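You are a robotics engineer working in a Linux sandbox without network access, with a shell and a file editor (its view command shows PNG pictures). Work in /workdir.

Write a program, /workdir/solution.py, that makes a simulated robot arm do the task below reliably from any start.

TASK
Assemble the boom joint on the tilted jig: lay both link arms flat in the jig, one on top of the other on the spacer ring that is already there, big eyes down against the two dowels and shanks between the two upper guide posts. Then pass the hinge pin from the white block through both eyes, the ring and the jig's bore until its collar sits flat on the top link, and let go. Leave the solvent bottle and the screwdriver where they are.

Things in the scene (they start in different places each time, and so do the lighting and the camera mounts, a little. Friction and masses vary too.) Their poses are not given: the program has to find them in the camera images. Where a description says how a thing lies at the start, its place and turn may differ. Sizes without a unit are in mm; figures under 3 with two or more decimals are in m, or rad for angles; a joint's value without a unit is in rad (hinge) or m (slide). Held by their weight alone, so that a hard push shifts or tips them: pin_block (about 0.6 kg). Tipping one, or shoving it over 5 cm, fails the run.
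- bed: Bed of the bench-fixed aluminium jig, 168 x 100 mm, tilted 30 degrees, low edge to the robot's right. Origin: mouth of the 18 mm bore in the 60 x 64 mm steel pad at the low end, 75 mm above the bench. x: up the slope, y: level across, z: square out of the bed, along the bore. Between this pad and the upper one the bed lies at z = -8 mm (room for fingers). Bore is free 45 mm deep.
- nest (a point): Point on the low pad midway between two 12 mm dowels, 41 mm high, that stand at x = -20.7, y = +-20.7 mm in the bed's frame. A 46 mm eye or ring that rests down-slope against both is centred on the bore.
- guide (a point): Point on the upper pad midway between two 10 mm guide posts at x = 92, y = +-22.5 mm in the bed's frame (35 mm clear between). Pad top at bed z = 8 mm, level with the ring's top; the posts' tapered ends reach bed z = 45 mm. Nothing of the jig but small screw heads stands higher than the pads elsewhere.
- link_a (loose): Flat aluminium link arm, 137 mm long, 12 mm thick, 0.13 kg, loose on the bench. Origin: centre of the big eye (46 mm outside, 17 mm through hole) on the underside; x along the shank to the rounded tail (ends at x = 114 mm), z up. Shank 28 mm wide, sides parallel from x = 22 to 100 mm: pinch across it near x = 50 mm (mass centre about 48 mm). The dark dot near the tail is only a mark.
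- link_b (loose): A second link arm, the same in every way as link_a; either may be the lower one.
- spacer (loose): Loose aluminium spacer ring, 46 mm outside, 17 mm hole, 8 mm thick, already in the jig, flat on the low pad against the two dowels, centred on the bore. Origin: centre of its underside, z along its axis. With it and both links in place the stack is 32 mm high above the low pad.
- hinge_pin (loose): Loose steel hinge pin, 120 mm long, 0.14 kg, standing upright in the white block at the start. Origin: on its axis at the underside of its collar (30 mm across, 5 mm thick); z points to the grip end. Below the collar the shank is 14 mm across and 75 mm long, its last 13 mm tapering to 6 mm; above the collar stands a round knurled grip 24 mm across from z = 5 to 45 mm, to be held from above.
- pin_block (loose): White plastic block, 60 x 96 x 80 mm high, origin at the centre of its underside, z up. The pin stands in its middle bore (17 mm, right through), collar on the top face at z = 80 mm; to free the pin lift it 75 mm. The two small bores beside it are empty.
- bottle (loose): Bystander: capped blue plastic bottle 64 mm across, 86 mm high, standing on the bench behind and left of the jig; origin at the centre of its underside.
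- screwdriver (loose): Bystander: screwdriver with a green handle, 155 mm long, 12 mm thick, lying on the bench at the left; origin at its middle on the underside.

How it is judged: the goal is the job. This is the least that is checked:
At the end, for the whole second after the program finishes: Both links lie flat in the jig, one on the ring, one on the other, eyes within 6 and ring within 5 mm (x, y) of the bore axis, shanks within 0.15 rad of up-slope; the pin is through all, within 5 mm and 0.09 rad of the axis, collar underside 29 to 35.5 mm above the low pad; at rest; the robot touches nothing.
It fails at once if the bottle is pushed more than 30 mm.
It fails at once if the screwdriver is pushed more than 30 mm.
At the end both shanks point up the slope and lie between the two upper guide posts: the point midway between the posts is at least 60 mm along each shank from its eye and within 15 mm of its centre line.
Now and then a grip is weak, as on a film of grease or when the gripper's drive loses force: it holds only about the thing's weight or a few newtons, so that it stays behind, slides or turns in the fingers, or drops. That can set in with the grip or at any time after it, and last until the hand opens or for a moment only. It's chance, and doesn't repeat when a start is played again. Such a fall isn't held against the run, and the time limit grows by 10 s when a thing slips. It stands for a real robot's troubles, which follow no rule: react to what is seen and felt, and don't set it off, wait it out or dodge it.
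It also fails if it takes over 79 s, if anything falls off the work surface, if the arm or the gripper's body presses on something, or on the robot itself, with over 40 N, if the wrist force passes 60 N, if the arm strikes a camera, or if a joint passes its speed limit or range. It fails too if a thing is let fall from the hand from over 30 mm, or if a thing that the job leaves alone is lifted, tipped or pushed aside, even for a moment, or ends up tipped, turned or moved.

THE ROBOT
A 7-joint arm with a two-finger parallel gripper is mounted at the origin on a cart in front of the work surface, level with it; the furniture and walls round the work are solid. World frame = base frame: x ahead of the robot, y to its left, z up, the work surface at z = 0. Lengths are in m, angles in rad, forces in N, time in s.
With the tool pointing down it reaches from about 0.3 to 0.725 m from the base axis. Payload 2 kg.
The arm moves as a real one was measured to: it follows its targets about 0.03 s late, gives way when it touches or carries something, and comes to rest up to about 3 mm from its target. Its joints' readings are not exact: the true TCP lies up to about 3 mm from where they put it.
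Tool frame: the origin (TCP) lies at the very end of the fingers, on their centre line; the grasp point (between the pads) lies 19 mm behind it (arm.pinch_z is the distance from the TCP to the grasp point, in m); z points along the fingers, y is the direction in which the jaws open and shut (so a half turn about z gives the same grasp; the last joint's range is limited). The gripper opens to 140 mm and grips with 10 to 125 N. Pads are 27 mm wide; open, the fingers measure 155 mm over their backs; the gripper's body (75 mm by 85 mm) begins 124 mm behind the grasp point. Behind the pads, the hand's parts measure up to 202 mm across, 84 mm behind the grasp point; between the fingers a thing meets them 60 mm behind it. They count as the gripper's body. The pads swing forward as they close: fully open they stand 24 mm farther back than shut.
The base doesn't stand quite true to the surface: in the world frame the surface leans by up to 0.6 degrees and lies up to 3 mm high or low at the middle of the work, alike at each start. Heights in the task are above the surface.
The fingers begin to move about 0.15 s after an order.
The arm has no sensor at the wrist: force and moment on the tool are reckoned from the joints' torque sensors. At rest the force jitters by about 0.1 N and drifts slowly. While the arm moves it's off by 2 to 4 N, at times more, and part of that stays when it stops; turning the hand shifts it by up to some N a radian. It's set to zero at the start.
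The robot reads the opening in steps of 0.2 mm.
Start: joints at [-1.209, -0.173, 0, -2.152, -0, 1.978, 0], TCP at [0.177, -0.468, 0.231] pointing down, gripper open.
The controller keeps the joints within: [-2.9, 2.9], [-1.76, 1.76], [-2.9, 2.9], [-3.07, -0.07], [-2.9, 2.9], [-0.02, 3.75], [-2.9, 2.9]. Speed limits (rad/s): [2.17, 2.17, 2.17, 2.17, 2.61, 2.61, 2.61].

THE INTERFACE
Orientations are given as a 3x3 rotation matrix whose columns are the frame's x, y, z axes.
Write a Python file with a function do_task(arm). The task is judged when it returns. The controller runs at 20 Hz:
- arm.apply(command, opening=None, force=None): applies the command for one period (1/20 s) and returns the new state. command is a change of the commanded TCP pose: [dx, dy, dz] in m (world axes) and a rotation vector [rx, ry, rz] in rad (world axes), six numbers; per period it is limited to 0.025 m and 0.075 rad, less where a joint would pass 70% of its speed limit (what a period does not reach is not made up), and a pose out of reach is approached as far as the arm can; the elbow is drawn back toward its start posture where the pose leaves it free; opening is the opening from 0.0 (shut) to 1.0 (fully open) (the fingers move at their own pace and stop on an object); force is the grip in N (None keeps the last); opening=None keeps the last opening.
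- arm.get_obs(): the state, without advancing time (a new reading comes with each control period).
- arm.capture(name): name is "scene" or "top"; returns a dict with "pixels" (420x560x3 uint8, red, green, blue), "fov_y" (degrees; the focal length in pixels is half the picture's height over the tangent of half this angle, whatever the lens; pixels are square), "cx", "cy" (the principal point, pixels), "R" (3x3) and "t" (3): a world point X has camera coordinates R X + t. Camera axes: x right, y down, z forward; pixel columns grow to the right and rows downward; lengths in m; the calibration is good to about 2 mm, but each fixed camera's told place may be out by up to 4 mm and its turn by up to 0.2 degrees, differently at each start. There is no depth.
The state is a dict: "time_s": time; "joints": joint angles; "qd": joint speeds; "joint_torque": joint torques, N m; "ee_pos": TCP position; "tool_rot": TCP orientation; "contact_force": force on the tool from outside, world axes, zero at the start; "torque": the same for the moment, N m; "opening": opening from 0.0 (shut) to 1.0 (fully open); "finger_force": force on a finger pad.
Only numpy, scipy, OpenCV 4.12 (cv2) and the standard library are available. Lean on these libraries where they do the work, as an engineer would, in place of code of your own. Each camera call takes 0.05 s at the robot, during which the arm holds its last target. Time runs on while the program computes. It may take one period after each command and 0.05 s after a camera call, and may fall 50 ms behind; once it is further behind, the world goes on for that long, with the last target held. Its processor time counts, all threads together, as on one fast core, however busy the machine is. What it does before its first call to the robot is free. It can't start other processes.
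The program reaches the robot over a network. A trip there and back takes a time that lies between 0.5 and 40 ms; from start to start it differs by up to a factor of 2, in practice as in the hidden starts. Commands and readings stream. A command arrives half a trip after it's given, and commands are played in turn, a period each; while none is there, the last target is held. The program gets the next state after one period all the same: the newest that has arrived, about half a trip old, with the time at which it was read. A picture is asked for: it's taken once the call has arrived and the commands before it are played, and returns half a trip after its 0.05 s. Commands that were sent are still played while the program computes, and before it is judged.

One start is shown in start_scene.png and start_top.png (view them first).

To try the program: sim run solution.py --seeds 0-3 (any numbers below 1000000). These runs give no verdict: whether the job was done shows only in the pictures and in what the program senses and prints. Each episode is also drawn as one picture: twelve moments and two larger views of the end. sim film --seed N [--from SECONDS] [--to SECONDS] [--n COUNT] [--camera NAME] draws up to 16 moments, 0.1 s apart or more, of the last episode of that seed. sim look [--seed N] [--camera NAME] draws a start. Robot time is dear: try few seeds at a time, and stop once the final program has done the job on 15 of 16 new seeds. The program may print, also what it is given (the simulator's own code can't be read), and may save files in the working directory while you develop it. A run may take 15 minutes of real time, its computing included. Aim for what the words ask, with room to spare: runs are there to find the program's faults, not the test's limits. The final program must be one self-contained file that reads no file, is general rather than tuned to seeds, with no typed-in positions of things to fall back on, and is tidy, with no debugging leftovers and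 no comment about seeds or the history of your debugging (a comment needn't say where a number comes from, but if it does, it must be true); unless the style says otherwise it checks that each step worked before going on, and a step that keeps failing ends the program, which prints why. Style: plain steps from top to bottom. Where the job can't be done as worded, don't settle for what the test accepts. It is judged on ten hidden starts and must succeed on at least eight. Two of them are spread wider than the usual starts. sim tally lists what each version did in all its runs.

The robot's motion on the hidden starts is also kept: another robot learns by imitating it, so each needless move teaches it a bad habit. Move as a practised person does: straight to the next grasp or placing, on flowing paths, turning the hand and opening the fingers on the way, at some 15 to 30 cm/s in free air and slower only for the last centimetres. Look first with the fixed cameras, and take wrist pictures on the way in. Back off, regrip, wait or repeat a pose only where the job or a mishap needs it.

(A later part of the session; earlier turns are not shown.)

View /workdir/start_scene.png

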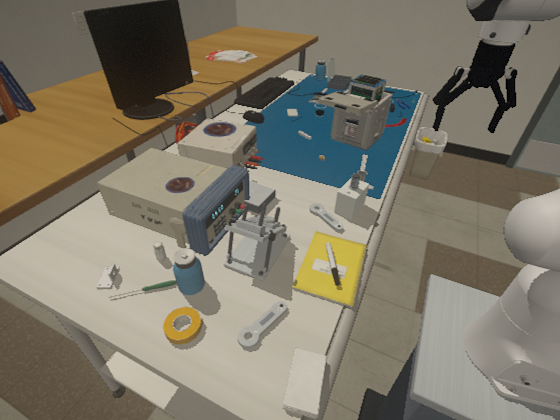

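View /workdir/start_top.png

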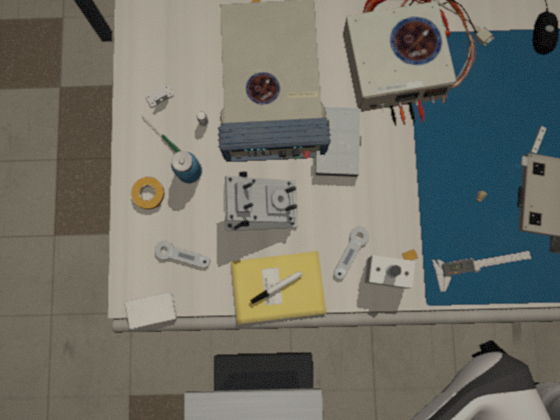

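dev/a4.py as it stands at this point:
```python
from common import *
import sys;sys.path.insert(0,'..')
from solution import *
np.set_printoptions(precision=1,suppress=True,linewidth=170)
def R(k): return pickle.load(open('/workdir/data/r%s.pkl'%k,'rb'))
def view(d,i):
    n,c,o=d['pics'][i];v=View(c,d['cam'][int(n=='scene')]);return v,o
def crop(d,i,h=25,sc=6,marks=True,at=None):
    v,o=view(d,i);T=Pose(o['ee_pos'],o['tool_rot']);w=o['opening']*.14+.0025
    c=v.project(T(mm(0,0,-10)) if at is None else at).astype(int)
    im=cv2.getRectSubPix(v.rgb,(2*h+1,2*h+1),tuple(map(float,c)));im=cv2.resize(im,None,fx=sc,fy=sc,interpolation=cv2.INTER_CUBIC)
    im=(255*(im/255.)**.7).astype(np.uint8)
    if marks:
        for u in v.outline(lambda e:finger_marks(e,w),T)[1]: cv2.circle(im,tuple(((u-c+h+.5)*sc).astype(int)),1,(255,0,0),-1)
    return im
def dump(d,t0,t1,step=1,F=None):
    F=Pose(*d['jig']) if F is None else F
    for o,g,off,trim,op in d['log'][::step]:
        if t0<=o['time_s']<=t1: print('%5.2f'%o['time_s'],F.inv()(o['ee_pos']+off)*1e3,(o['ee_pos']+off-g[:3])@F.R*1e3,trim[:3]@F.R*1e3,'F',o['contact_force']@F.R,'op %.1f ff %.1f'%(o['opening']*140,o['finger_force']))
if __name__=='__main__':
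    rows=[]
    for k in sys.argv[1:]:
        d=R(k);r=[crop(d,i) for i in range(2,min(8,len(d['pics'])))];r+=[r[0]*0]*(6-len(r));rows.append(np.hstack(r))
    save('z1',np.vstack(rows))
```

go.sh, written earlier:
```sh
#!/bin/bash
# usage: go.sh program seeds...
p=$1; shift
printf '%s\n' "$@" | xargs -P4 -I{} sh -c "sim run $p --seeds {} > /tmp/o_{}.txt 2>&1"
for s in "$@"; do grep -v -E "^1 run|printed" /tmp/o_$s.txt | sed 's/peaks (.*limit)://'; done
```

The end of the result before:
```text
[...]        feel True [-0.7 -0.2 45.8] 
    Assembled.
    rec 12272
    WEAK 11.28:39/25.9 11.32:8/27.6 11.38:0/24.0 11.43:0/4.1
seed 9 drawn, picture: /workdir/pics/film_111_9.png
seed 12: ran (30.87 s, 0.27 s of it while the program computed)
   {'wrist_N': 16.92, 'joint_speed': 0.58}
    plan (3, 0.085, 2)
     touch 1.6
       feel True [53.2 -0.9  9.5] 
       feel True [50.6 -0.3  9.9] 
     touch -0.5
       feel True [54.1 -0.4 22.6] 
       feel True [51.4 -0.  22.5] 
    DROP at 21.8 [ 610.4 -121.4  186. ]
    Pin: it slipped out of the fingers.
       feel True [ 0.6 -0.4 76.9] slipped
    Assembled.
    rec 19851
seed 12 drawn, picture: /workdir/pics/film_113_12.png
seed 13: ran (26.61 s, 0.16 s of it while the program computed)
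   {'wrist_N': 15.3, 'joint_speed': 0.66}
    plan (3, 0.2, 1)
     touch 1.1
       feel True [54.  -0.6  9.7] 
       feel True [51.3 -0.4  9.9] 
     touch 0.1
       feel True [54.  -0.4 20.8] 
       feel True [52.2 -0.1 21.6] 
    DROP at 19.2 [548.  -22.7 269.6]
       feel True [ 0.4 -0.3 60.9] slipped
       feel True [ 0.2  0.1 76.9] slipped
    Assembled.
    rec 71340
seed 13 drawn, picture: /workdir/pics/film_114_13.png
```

```bash
cd /workdir; cat solution.py dev/rec.py > dev/run.py; dev/go.sh dev/run.py 20 | tail -20; k=$(grep -o "rec [0-9]*" /tmp/o_20.txt | cut -c5-); cd dev; python3 -c "
from a4 import *
d=R('$k');t=np.array([o['time_s'] for o,*_ in d['log']]);p=np.array([o['ee_pos'] for o,*_ in d['log']]);Rm=[o['tool_rot'] for o,*_ in d['log']]
v=np.linalg.norm(np.diff(p,axis=0),axis=1)/np.diff(t);w=np.array([np.linalg.norm(turn_vector(a@b.T)) for a,b in zip(Rm,Rm[1:])])/np.diff(t)
im=np.full((700,1900,3),255,np.uint8)
for s in range(28): cv2.line(im,(s*68,0),(s*68,700),(220,220,220));cv2.putText(im,str(s),(s*68,15),0,.5,(0,0,0))
for y,c in ((v*2000,(255,0,0)),(p[1:,2]*2000,(0,0,255)),(w*200,(0,160,0)),(np.array([o['opening'] for o,*_ in d['log']][1:])*300,(0,0,0))): cv2.polylines(im,[np.c_[t[1:]*68,690-y].astype(np.int32)],False,c,2)
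save('z1',im)"; sed -n '/^# -* the arm/,$p' ../solution.py
```

View /workdir/pics/z1.png

```text
seed 20: ran (29.45 s, 0.17 s of it while the program computed)
   {'wrist_N': 12.07, 'joint_speed': 0.62}
     touch 0.7
     sight [-1.1  3.9  0. ] off [-3.5 -1.9 -1.2] along -6.2
       feel True [57.7 -0.3  7.6] 
       feel True [55.2  0.1  8.9] 
     touch 0.5
       feel False [ 154.5   22.  -176.1] slipped
    Link 2: the grip gave way.
     touch -0.0
     sight [ 0.2  0.  -0. ] off [-3.5 -2.2 -0.8] along -3.9
       feel True [56.7 -0.4 21.1] 
       feel True [54.1  0.2 21.8] 
     sight [-2.3 -0.5 -0. ] off [-2.5 -4.1 -1.7] along 0.0
       feel True [-0.1 -0.2 45.3] 
    Assembled.
    rec 22402
    WEAK 12.97:24/26.6 13.03:21/26.8 13.07:20/26.8 13.12:20/26.8 13.18:20/26.8 13.22:20/26.8 13.28:20/26.8 13.32:20/26.8 13.38:20/26.8 13.43:12/27.4
seed 20 drawn, picture: /workdir/pics/film_115_20.png
# ---------------------------------------------------------------- the arm
# Paths run through states (x, y, z, lean about x, lean about y, yaw) of the tool.
def as_pose(state):
    return Pose(state[:3], turn([state[3], state[4], 0]) @ turn(state[5] * EZ) @ DOWN)


def as_state(pose):
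    """The state of a tool pose, with the yaw taken the way round that the last joint can go."""
    axis = np.cross(pose.R[:, 2], EZ)
    lean = unit(axis) * np.arctan2(np.linalg.norm(axis), -pose.R[2, 2])
    twist = azimuth(turn(-azimuth(pose.p) * EZ) @ turn(-lean) @ pose.R[:, 0])
    return np.r_[pose.p, lean[:2], azimuth(pose.p) + twist]


def displaced(state, d):
    return state + np.r_[d, 0, 0, 0]


def pad_retreat(gap):
    """How far the finger ends stand back from the TCP: the pads swing on 100 mm links."""
    return 0.1 * (0.9988 - np.sqrt(1 - (gap / 0.2 - 0.049) ** 2))


class Robot:
    """The arm, with all poses in the frame that the cameras see."""

    def __init__(self, arm):
        self.arm, self.obs = arm, arm.get_obs()
        self.offset = np.zeros(3)       # seen position less the position that the joints report
        self.trim = np.zeros(6)         # added to the commands to make up for sag and friction
        self.goal = as_state(self.pose)
        self.home = self.goal.copy()
        self.sent = as_pose(self.goal)
        self.forces = deque([self.obs["contact_force"]], 3)
        self.order = None               # an opening to be sent with the next step
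        self.held = None                # the gap at which a part was gripped
        self.slipped = False
        self.sighted = False            # whether the cameras have measured the offset yet

    @property
    def pose(self):
        return Pose(self.obs["ee_pos"] + self.offset, self.obs["tool_rot"])

    @property
    def gap(self):
        return self.obs["opening"] * JAW

    @property
    def force(self):
        return np.mean(list(self.forces)[-2:], 0)

    def recalibrate(self, error):
        self.offset = self.offset + error
        self.goal = displaced(self.goal, error)

    def fingers(self, gap):
        self.order, self.held = gap / JAW, None

    def step(self, goal, free):
        """One period. In free air the trim learns from the error across the direction of travel."""
        before, wanted, self.goal = as_pose(self.goal), as_pose(goal), goal
        target = Pose(wanted.p - self.offset + self.trim[:3], turn(self.trim[3:]) @ wanted.R)
        command = np.r_[target.p - self.sent.p, turn_vector(target.R @ self.sent.R.T)]
        self.obs = self.arm.apply(command, self.order, GRIP_FORCE)
        self.sent, self.order = target, None
        self.forces.append(self.obs["contact_force"])
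        if free:
            errors = before.p - self.pose.p, turn_vector(before.R @ self.pose.R.T)
            moves = (wanted.p - before.p) / (2 * MM), turn_vector(wanted.R @ before.R.T) / 0.005
            gain = 0.05 + 0.2 / (1 + np.sum(np.square(moves)))
            self.trim += gain * np.concatenate([e - m * (m @ e) / (1 + m @ m) for e, m in zip(errors, moves)])
        if self.held:
            self.slipped |= self.obs["finger_force"] < 0.7 * GRIP_FORCE or abs(self.gap - self.held) > 0.7 * MM
            if self.gap < self.held - 5 * MM:
                self.held = None
                raise Mishap("it slipped out of the fingers")

    def wait(self, periods):
        for _ in range(periods):
            self.step(self.goal, False)

    def joint_load(self, a, b):
        """The greatest share of its speed limit that a joint needs to take the tool from a to b in one period."""
        frame, columns = Pose(), []
        for (length, rise, quarters), q in zip(ARM_LINKS, self.obs["joints"]):
            frame = frame @ Pose(length * EX, turn(quarters * np.pi / 2 * EX)) @ Pose(rise * EZ, turn(q * EZ))
            columns.append(np.r_[np.cross(frame.R[:, 2], self.obs["ee_pos"] - frame.p), frame.R[:, 2]])
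        twist = np.r_[b[:3] - a[:3], turn_vector(as_pose(b).R @ as_pose(a).R.T)] / PERIOD
        return np.abs(np.linalg.pinv(np.transpose(columns)) @ twist / JOINT_SPEEDS).max()

    def move(self, legs, stop=lambda: False, free=True, blend=7):
        """Flow through (state, speed) legs with rounded corners. True if `stop` ended the move."""
        states, times = [self.goal], [0.0]
        for state, speed in legs:
            d = state - states[-1]
            twist = d[5] - (azimuth(state) - azimuth(states[-1]))
            angle = max(np.linalg.norm(d[3:]), abs(twist) + 0.3 * np.linalg.norm(d[3:5]))
            times.append(times[-1] + max(np.linalg.norm(d[:3]) / speed, angle / TURN_RATE, 1e-4))
            states.append(state)
        ticks = np.arange(1 - blend, times[-1] / PERIOD + blend) * PERIOD
        window = np.hanning(blend + 2)[1:-1]
        path = [np.convolve(np.interp(ticks, times, c), window / window.sum(), "valid") for c in np.transpose(states)]
        last = len(path[0]) - 1
        at = make_interp_spline(np.arange(last + 1), np.transpose(path), k=1)
        progress, pace, recent = 0.0, 1.0, deque([self.force], 8)
        while progress < last:
            load = max(self.joint_load(at(min(progress + k, last)), at(min(progress + k + 1, last))) for k in (0, 2))
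            pace = min(pace + 0.1, 0.58 / max(load, 0.58))
            progress = min(progress + pace, last)
            self.step(at(progress), free)
            if stop():
                return True
            recent.append(self.force)
            bump = recent[-1] - recent[0]
            if np.linalg.norm(bump) > 20 and free:
                self.move([(displaced(as_state(self.pose), 5 * MM * unit(bump)), FAST)], free=False, blend=2)
                raise Mishap("the hand bumped into something")
        return False

    def feel(self, direction, stages, limit):
        """Go straight through (distance, speed) stages, yielding sideways. True if `limit` newtons bar the way."""
        rest, done, pace = np.mean(self.forces, 0), 0.0, 0.0
        for distance, speed in stages:
            while done < distance:
                push = self.force - rest
                if -push @ direction > limit:
                    return True
                side = push - direction * (push @ direction)
                give = unit(side) * max(np.linalg.norm(side) - 4, 0) * 0.08 * MM
                pace += np.clip(speed - pace, -0.025, 0.025)
                done += pace * PERIOD
                self.step(displaced(self.goal, direction * pace * PERIOD + give), np.linalg.norm(push) < 3)
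        return False

    def ease(self, direction, lead):
        """Stop pressing: take the goal back until it leads the hand by only `lead` in this direction."""
        excess = (self.goal[:3] - self.pose.p) @ direction - lead
        self.move([(displaced(self.goal, -excess * direction), FAST)], free=False, blend=2)


# ---------------------------------------------------------------- moves
def route(scene, start, end, reach=0.04, hang=0.025):
    """Legs along the lowest arch that clears the jig and the block, for a load that reaches out and hangs down."""
    obstacles = [(scene.jig(mm(95, 0, 0)), 0.07, 0.162), (scene.jig.p, 0.06, 0.125), (scene.block.p, 0.055, 0.127)]
    obstacles += [(bottle.p, 0.04, 0.09) for bottle in scene.bottles]
    states = np.linspace(start, end, 21)
    for middle, radius, height in obstacles:
        near = np.linalg.norm(states[:, :2] - middle[:2], axis=1) < radius + reach
        states[near, 2] = np.maximum(states[near, 2], height + hang)
    for i, j in combinations(range(len(states)), 2):
        states[i:j + 1, 2] = np.maximum(states[i:j + 1, 2], np.linspace(states[i, 2], states[j, 2], j + 1 - i))
    return [(state, FAST) for state in (start, *states, end)]


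def withdrawn(state, distance):
    return displaced(state, -distance * as_pose(state).R[:, 2])


def approach(robot, scene, grasp, speed):
    """Legs from where the empty hand is to 25 mm short of a grasp; none if it is there already."""
    away = np.abs(as_pose(grasp).inv()(robot.goal[:3]))
    if max(away[:2]) < 15 * MM and np.linalg.norm(robot.goal[3:] - grasp[3:]) < 0.1:
        return [(withdrawn(grasp, 25 * MM), speed)] if away[2] > 25 * MM else []
    start = robot.goal if robot.goal[2] > 0.2 else withdrawn(robot.goal, 45 * MM)
    *legs, (above, _) = route(scene, start, withdrawn(grasp, 70 * MM))
    return legs + [(above, speed), (withdrawn(grasp, 25 * MM), min(speed, 0.2))]


def handier(robot, grip, part, target):
    """Of a grip and the same grip turned half round, the one that needs less turning within the wrist's range."""
    def cost(option):
        pick, place = as_state(part @ option), as_state(target @ option)
        beyond = sum(max(abs(s[5] - azimuth(s)) - 2.3, 0) for s in (pick, place))
        return abs(pick[5] - robot.goal[5]) + abs(place[5] - pick[5]) + 100 * beyond
    return min((grip, grip @ Pose(R=turn(np.pi * EZ))), key=cost)


def touch_bench(robot, scene, grasp, gap, speed):
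    """Reach to a grasp until the open fingers touch what the part lies on; gives the tool's height over the grasp."""
    robot.fingers(gap)
    legs = approach(robot, scene, grasp, speed) + [(withdrawn(grasp, 9 * MM), 0.07),
                                                   (displaced(grasp, -14 * MM * EZ), 0.025)]
    recent = deque([np.inf], 4)

    def touching():
        recent.append(robot.obs["finger_force"])
        return robot.goal[2] < grasp[2] + 25 * MM and recent[-1] > min(recent) + 1.0

    if not robot.move(legs, touching):
        raise Mishap("the fingers did not reach the bench")
    return robot.pose.p[2] - grasp[2]


def close_on(robot, width, lift=0.0):
    """Close the fingers, rising a little as they swing forward, and check that they hold something this wide."""
    opened = robot.gap
    robot.fingers(0)
    if lift:
        robot.ease(-EZ, -lift)
    for _ in range(25):
        before = robot.gap
        robot.wait(1)
        if robot.gap < opened - 5 * MM and abs(robot.gap - before) < 0.3 * MM:
            break
    if not width - 6 < robot.gap / MM < width + 1:
        raise Mishap("the fingers missed it")
    robot.held, robot.slipped = robot.gap, False


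def release(robot):
    robot.fingers(READY)
    robot.wait(6)


def carry(robot, legs, low):
    """Carry the part away. If the grip gives way within `low` of where it lay, set it back down."""
    start = robot.goal

    def still_low():
        return np.linalg.norm(robot.goal[:3] - start[:3]) < low

    try:
        if not robot.move(legs, lambda: robot.slipped and still_low()):
            return
        robot.wait(2)
        robot.feel(-EZ, [(robot.goal[2] - start[2], 0.06)], 6)
    except Mishap:
        if robot.held or not still_low():
            raise
    release(robot)
    raise LeftBehind("the grip gave way")


def stand_back(robot, scene):
    """Take the empty hand out of the cameras' way and look."""
    if robot.held:
        raise Failure("the part in the hand is caught on something")
    robot.fingers(max(robot.gap, READY))
    robot.move(route(scene, withdrawn(robot.goal, 70 * MM), robot.home))
    return scene.look()


def sight_hand(robot, scene, link=None):
    """Sight the fingers over the jig and correct the arm's offset along and across the bed.

    With a link in hand, whose expected pose is given, also give how far up its axis it really is."""
    top, side = scene.look()
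    fingers = partial(finger_marks, gap=robot.gap + 1 * MM)
    axes = scene.jig.R.T * MM

    def hand(x):
        return robot.pose.shifted(x[:2] @ axes[:2])

    def held(x):
        return link.shifted(x[:2] @ axes[:2] + x[2] * axes[0])

    targets = [(side, partial(fingers, ends=False), hand, BLACK, 0.4, 4.5),
               (top, partial(fingers, ends=link is None), hand, BLACK, 0.25, 3.5)]
    if link:
        targets.append((top, dot_mark, held, BLACK, 0.6, 4.5))
    x = np.zeros(3)
    for first in (True, False):
        seen = []
        for view, model, place, contrast, least, reach in targets:
            match, shift = view.best_shift(model, place(x), reach if first else 1.5, contrast)
            if match > least:
                seen.append((view, place, view.edges(model, place(x), shift, contrast)))
        x = fit(lambda x: np.concatenate([view.misfit(place(x), edges) for view, place, edges in seen]
                                         + [x / [2, 4, 5]]), x)
    robot.recalibrate(x[:2] @ axes[:2])
    robot.sighted = True
    return x[2] * MM


# ---------------------------------------------------------------- the links
LINK_GRIP = Pose(mm(PINCH, 0, TIP_CLEARANCE), DOWN)


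def roomy_pinch(scene, tool, gaps, room):
    """The least roll about the link, and with it the first of the gaps, that leaves the hand this much room."""
    options = [(np.radians(roll), gap) for roll in (0, 4, -4, 8, -8, 12, -12, 17, -17) for gap in gaps]
    return max(options, key=lambda o: min(scene.clearance(tool @ Pose(R=turn(o[0] * EX)), o[1]), room))


def pick_link(robot, scene, link, careful):
    """Pinch a link across its shank; gives the tool's pose in the link's frame."""
    grip = handier(robot, LINK_GRIP, link, scene.jig)
    speed = 0.1 if careful else FAST
    if scene.in_jig(link):
        robot.fingers(READY)
        robot.move(approach(robot, scene, as_state(link @ grip), speed) + [(as_state(link @ grip), 0.04)])
        close_on(robot, LINK_WIDTH)
        return grip
    # A rolled hand touches the bench with its lower finger, and the link rolls square to the pads as they close.
    gaps = [WIDE] * careful + [READY] + [NARROW] * robot.sighted
    roll, gap = roomy_pinch(scene, link @ grip, gaps, (6 if robot.sighted else 9) * MM)
    grasp = as_state(link @ grip @ Pose(R=turn(roll * EX)))
    touch_height = (gap / 2 + 5 * MM) * abs(np.sin(roll)) - pad_retreat(gap)
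    pinch_height = max(TIP_CLEARANCE, (LINK_WIDTH / 2 + 3) * abs(np.sin(roll))) * MM
    grasp[2] += touch_height - TIP_CLEARANCE * MM
    error = touch_bench(robot, scene, grasp, gap, speed)
    if not careful:
        if error > 8 * MM:
            robot.move([(withdrawn(robot.goal, 8 * MM), 0.1)], blend=3)
            raise LeftBehind("a finger came down on it")
        robot.recalibrate(-error * EZ)
    close_on(robot, LINK_WIDTH, pinch_height - touch_height)
    return Pose([*grip.p[:2], pinch_height], grip.R)


def place_link(robot, scene, grip, floor):
    """Lower the held link between the posts onto bed height `floor` and slide it down against the dowels."""
    jig, (up_slope, _, normal) = scene.jig, scene.jig.R.T
    drop = (52 - floor) * MM / np.cos(SLOPE)

    def hover():
        """Plumb above a spot a little up-slope of the seat, with the link just clear of the posts."""
        return as_state((jig @ Pose(mm(5, 0, floor)) @ grip).shifted(drop * EZ))

    def from_seat():
        return jig.inv()((robot.pose @ grip.inv()).p) / MM - [0, 0, floor]

    legs = route(scene, withdrawn(robot.goal, 70 * MM), displaced(hover(), 35 * MM * EZ), 0.075, 0.045)
    carry(robot, legs + [(hover(), 0.12)], 60 * MM)
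    for tolerance in (10, 16, 24):
        along = sight_hand(robot, scene, robot.pose @ grip.inv())
        grip = grip.shifted(-along * EX)
        robot.move([(displaced(hover(), -2 * MM * EZ), 0.06)], blend=3)
        landed = robot.feel(-EZ, [(drop - 11 * MM, 0.07), (drop + 8 * MM, 0.025)], 5.5)
        height = from_seat()[2]
        if height < tolerance:
            break
        robot.move([(hover(), 0.1)])
    else:
        raise Failure("the link will not go down between the posts")
    flat = landed and abs(height) < 3 and not robot.slipped
    if flat:
        robot.recalibrate(-0.5 * height * MM * normal)
    robot.ease(-normal, 0.5 * MM)
    seated = robot.feel(-up_slope, [((from_seat()[0] + 14) * MM, 0.025)], 6) and abs(from_seat()[0]) < 4
    robot.ease(-up_slope, 1 * MM)
    release(robot)
    if not (flat and seated or link_in_seat(scene, scene.look()[0], floor)):
        raise Mishap("it may not be seated")


def link_in_seat(scene, top, floor):
    match, shift = top.best_shift(dot_mark, scene.jig @ Pose(mm(0, 0, floor)), 3, BLACK)
    return match > 0.6 and abs(shift[0]) <= 1 and abs(shift[1]) <= 2


def lay_link(robot, scene, level):
    """Lay a link in the jig as the lower (0) or the upper (1) one: the nearest, unless it lies in a tight spot."""
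    floor = RING + level * LINK_THICKNESS
    link = min(scene.links, key=lambda pose: (-min(scene.clearance(pose @ LINK_GRIP, READY), 9 * MM),
                                              np.linalg.norm(pose.p - robot.goal[:3])))
    scene.links.remove(link)
    for attempt in range(TRIES):
        try:
            place_link(robot, scene, pick_link(robot, scene, link, attempt > 0), floor)
            return
        except Mishap as mishap:
            print(f"Link {level + 1}: {mishap}.")
            if isinstance(mishap, LeftBehind) and not scene.in_jig(link):
                continue
        top, side = stand_back(robot, scene)
        scene.links = [LINK.pose(place, scene.bench) for place in scene.find_links(top, side, 2 - level)]
        if len(scene.links) == 2 - level:
            link = scene.links.pop(0)
        elif len(scene.links) < 1 - level:
            raise Failure("a link is nowhere to be seen")
        elif link_in_seat(scene, top, floor):
            return
        else:
            plane = scene.jig @ Pose(mm(0, 0, floor + 1))
            found = [LINK.pose(place, plane) for score, place in LINK.search(top, plane)
                     if score > 0.7 and abs(place[1]) < 0.03 and -0.04 < place[0] < 0.03]
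            if not found:
                raise Failure("a link is nowhere to be seen")
            link = found[0]
    raise Failure(f"link {level + 1} is not in the jig after {TRIES} tries")


# ---------------------------------------------------------------- the pin
def pick_standing_pin(robot, scene):
    """Take the pin by its grip from above, jaws along the slope so that it rests on the lower finger when tilted."""
    pin = Pose(scene.block(mm(0, 0, 80)), scene.bench.R @ turn(azimuth(scene.jig.R[:, 0]) * EZ))
    grip = handier(robot, Pose(mm(0, 0, 14), turn(np.pi / 2 * EZ) @ DOWN), pin, scene.jig)
    grasp = as_state(pin @ grip)
    robot.fingers(READY)
    robot.move(approach(robot, scene, grasp, FAST) + [(grasp, 0.1)])
    close_on(robot, PIN_GRIP_WIDTH)
    return grip


def lying_grasp(scene, pin, alongs, leans):
    """The first grasp of a lying pin that has room and reach, as (tool pose touching the bench, gap, width), or None.

    It is `along` the pin's axis, leans towards the grip's end, and may be rolled about the axis."""
    for roll, spare, along, lean in product((0, 10, -10, 20, -20, 30, -30), (26, 16), alongs, leans):
        width = PIN_GRIP_WIDTH if along > 0 else PIN_SHANK_WIDTH
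        gap = (width + spare) * MM
        R = pin.R @ turn(np.radians(roll) * EZ) @ turn(np.radians(90 - lean) * EY) @ DOWN
        axis_height = (15 + along * pin.R[2, 2]) * MM
        lowest_corner = abs(R[2, 0]) * 13.5 * MM + abs(R[2, 1]) * (gap / 2 + 5 * MM)
        depth = (axis_height - lowest_corner) / -R[2, 2] + pad_retreat(gap)
        tool = Pose(pin(along * MM * EZ) + depth * R[:, 2], R)
        if np.linalg.norm(tool(-0.35 * EZ)[:2]) < 0.73 and scene.clearance(tool, gap) > 4 * MM:
            return tool, gap, width
    return None


def pick_lying(robot, scene, pin, tool, gap, width, target):
    grip = handier(robot, pin.inv() @ tool, pin, target)
    if touch_bench(robot, scene, as_state(pin @ grip), gap, 0.1) > 10 * MM:
        scene.felt.append(robot.pose([side * (gap / 2 + 6 * MM) * EY for side in (-1, 1)]))
        raise Mishap("a finger came down on something")
    lift = pad_retreat(gap) + 1 * MM
    close_on(robot, width, lift)
    return grip.shifted(lift * EX)


def pick_fallen_pin(robot, scene, pin):
    """Take the lying pin by its grip with a leaning hand. If there is no room for that, move it to where there is."""
    usable = partial(lying_grasp, scene, alongs=[27], leans=[35, 20])
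    if not usable(pin):
        spots = [lying_pin(spot, azimuth(-spot)) for spot in scene.free_spots]
        spot = min(filter(usable, spots), key=lambda pose: np.linalg.norm(pose.p - pin.p), default=None)
        anyhow = lying_grasp(scene, pin, [27, -20], [7, -15])
        if not (spot and anyhow):
            raise Failure("the pin lies where the hand cannot get at it")
        grip = pick_lying(robot, scene, pin, *anyhow, spot)
        above = displaced(as_state(spot @ grip), 12 * MM * EZ)
        robot.move(route(scene, withdrawn(robot.goal, 70 * MM), displaced(above, 60 * MM * EZ), 0.09) + [(above, 0.15)])
        robot.feel(-EZ, [(14 * MM, 0.025)], 4)
        release(robot)
        pin = spot
    return pick_lying(robot, scene, pin, *usable(pin), scene.jig)


def push_pin_in(robot, scene, grip, from_block):
    """Pass the held pin through the stack and let go. True if the collar was felt to land where it should."""
    normal = scene.jig.R[:, 2]

    def over(x, y, collar):
        return as_state(scene.jig @ Pose(mm(x, y, collar)) @ grip)

    lifted = displaced(robot.goal, (105 if from_block else 130) * MM * EZ)
    legs = route(scene, lifted, over(0, 0, 160), 0.02 if from_block else 0.1, 0.11)
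    carry(robot, [(displaced(robot.goal, 40 * MM * EZ), 0.12)] + legs + [(over(0, 0, 138), 0.12)],
          (70 if from_block else 25) * MM)
    if from_block:
        sight_hand(robot, scene)
    start = 135
    for x, y in ((0, 0), (6, 0), (-6, 0), (0, 6), (0, -6), (12, 0), (-12, 0), (0, 12), (0, -12)):
        robot.move([(over(x, y, start), 0.06)], blend=3)
        landed = robot.feel(-normal, [((start - STACK - 10) * MM, 0.07), ((start - STACK + 15) * MM, 0.03)], 9)
        collar = scene.jig.inv()((robot.pose @ grip.inv()).p)[2] / MM
        if collar < STACK + 35:
            break
        start = min(max(collar + 8, STACK + 80), 145)
        robot.move([(displaced(robot.goal, (start - collar + 3) * MM * normal), 0.08)], free=False, blend=3)
    else:
        raise Failure("the pin does not find the holes")
    robot.ease(-normal, 1 * MM)
    release(robot)
    robot.move([(withdrawn(robot.goal, 50 * MM), 0.15)])
    return landed and abs(collar - STACK) < 4 and not robot.slipped


def press_pin_home(robot, scene):
    """Press on the pin's top with the shut fingers. True if it is found at the height of a seated pin."""
    normal, top = scene.jig.R[:, 2], STACK + PIN_TOP
    grip = handier(robot, Pose(R=turn(np.pi / 2 * EZ) @ DOWN), scene.jig, scene.jig)
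    above = as_state(scene.jig @ Pose(mm(0, 0, top + 40)) @ grip)
    if np.linalg.norm(robot.goal[:3] - above[:3]) < 0.04 and np.linalg.norm(robot.goal[3:] - above[3:]) < 0.1:
        robot.move([(above, 0.15)])
    else:
        robot.move(route(scene, robot.goal, withdrawn(above, 40 * MM)) + [(above, 0.1)])
    robot.fingers(0)
    robot.wait(6)
    landed = robot.feel(-normal, [(32 * MM, 0.06), (54 * MM, 0.03)], 12)
    height = scene.jig.inv()(robot.pose.p)[2] / MM
    robot.move([(withdrawn(robot.goal, 40 * MM), 0.15)])
    return landed and abs(height - top) < 4


def insert_pin(robot, scene):
    fallen = None
    for _ in range(TRIES):
        try:
            grip = pick_fallen_pin(robot, scene, fallen) if fallen else pick_standing_pin(robot, scene)
            if push_pin_in(robot, scene, grip, not fallen) or press_pin_home(robot, scene):
                return
            raise Mishap("it is not seated")
        except Mishap as mishap:
            print(f"Pin: {mishap}.")
            if isinstance(mishap, LeftBehind) and not fallen:
                continue
        views = stand_back(robot, scene)
        place = scene.find(views[0], BLOCK)
        if place is not None:
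            scene.block, fallen = BLOCK.pose(place, scene.bench), None
            continue
        fallen = scene.find_fallen_pin(views)
        if not fallen:
            if press_pin_home(robot, scene):
                return
            raise Failure("the pin is not in the block, on the bench or seated in the jig")
    raise Failure(f"the pin is not in after {TRIES} tries")


def do_task(arm):
    try:
        scene = Scene(arm)
        robot = Robot(arm)
        lay_link(robot, scene, 0)
        lay_link(robot, scene, 1)
        insert_pin(robot, scene)
        print("Assembled.")
    except (Failure, Mishap) as why:
        print(f"Stopped: {why}.")
```

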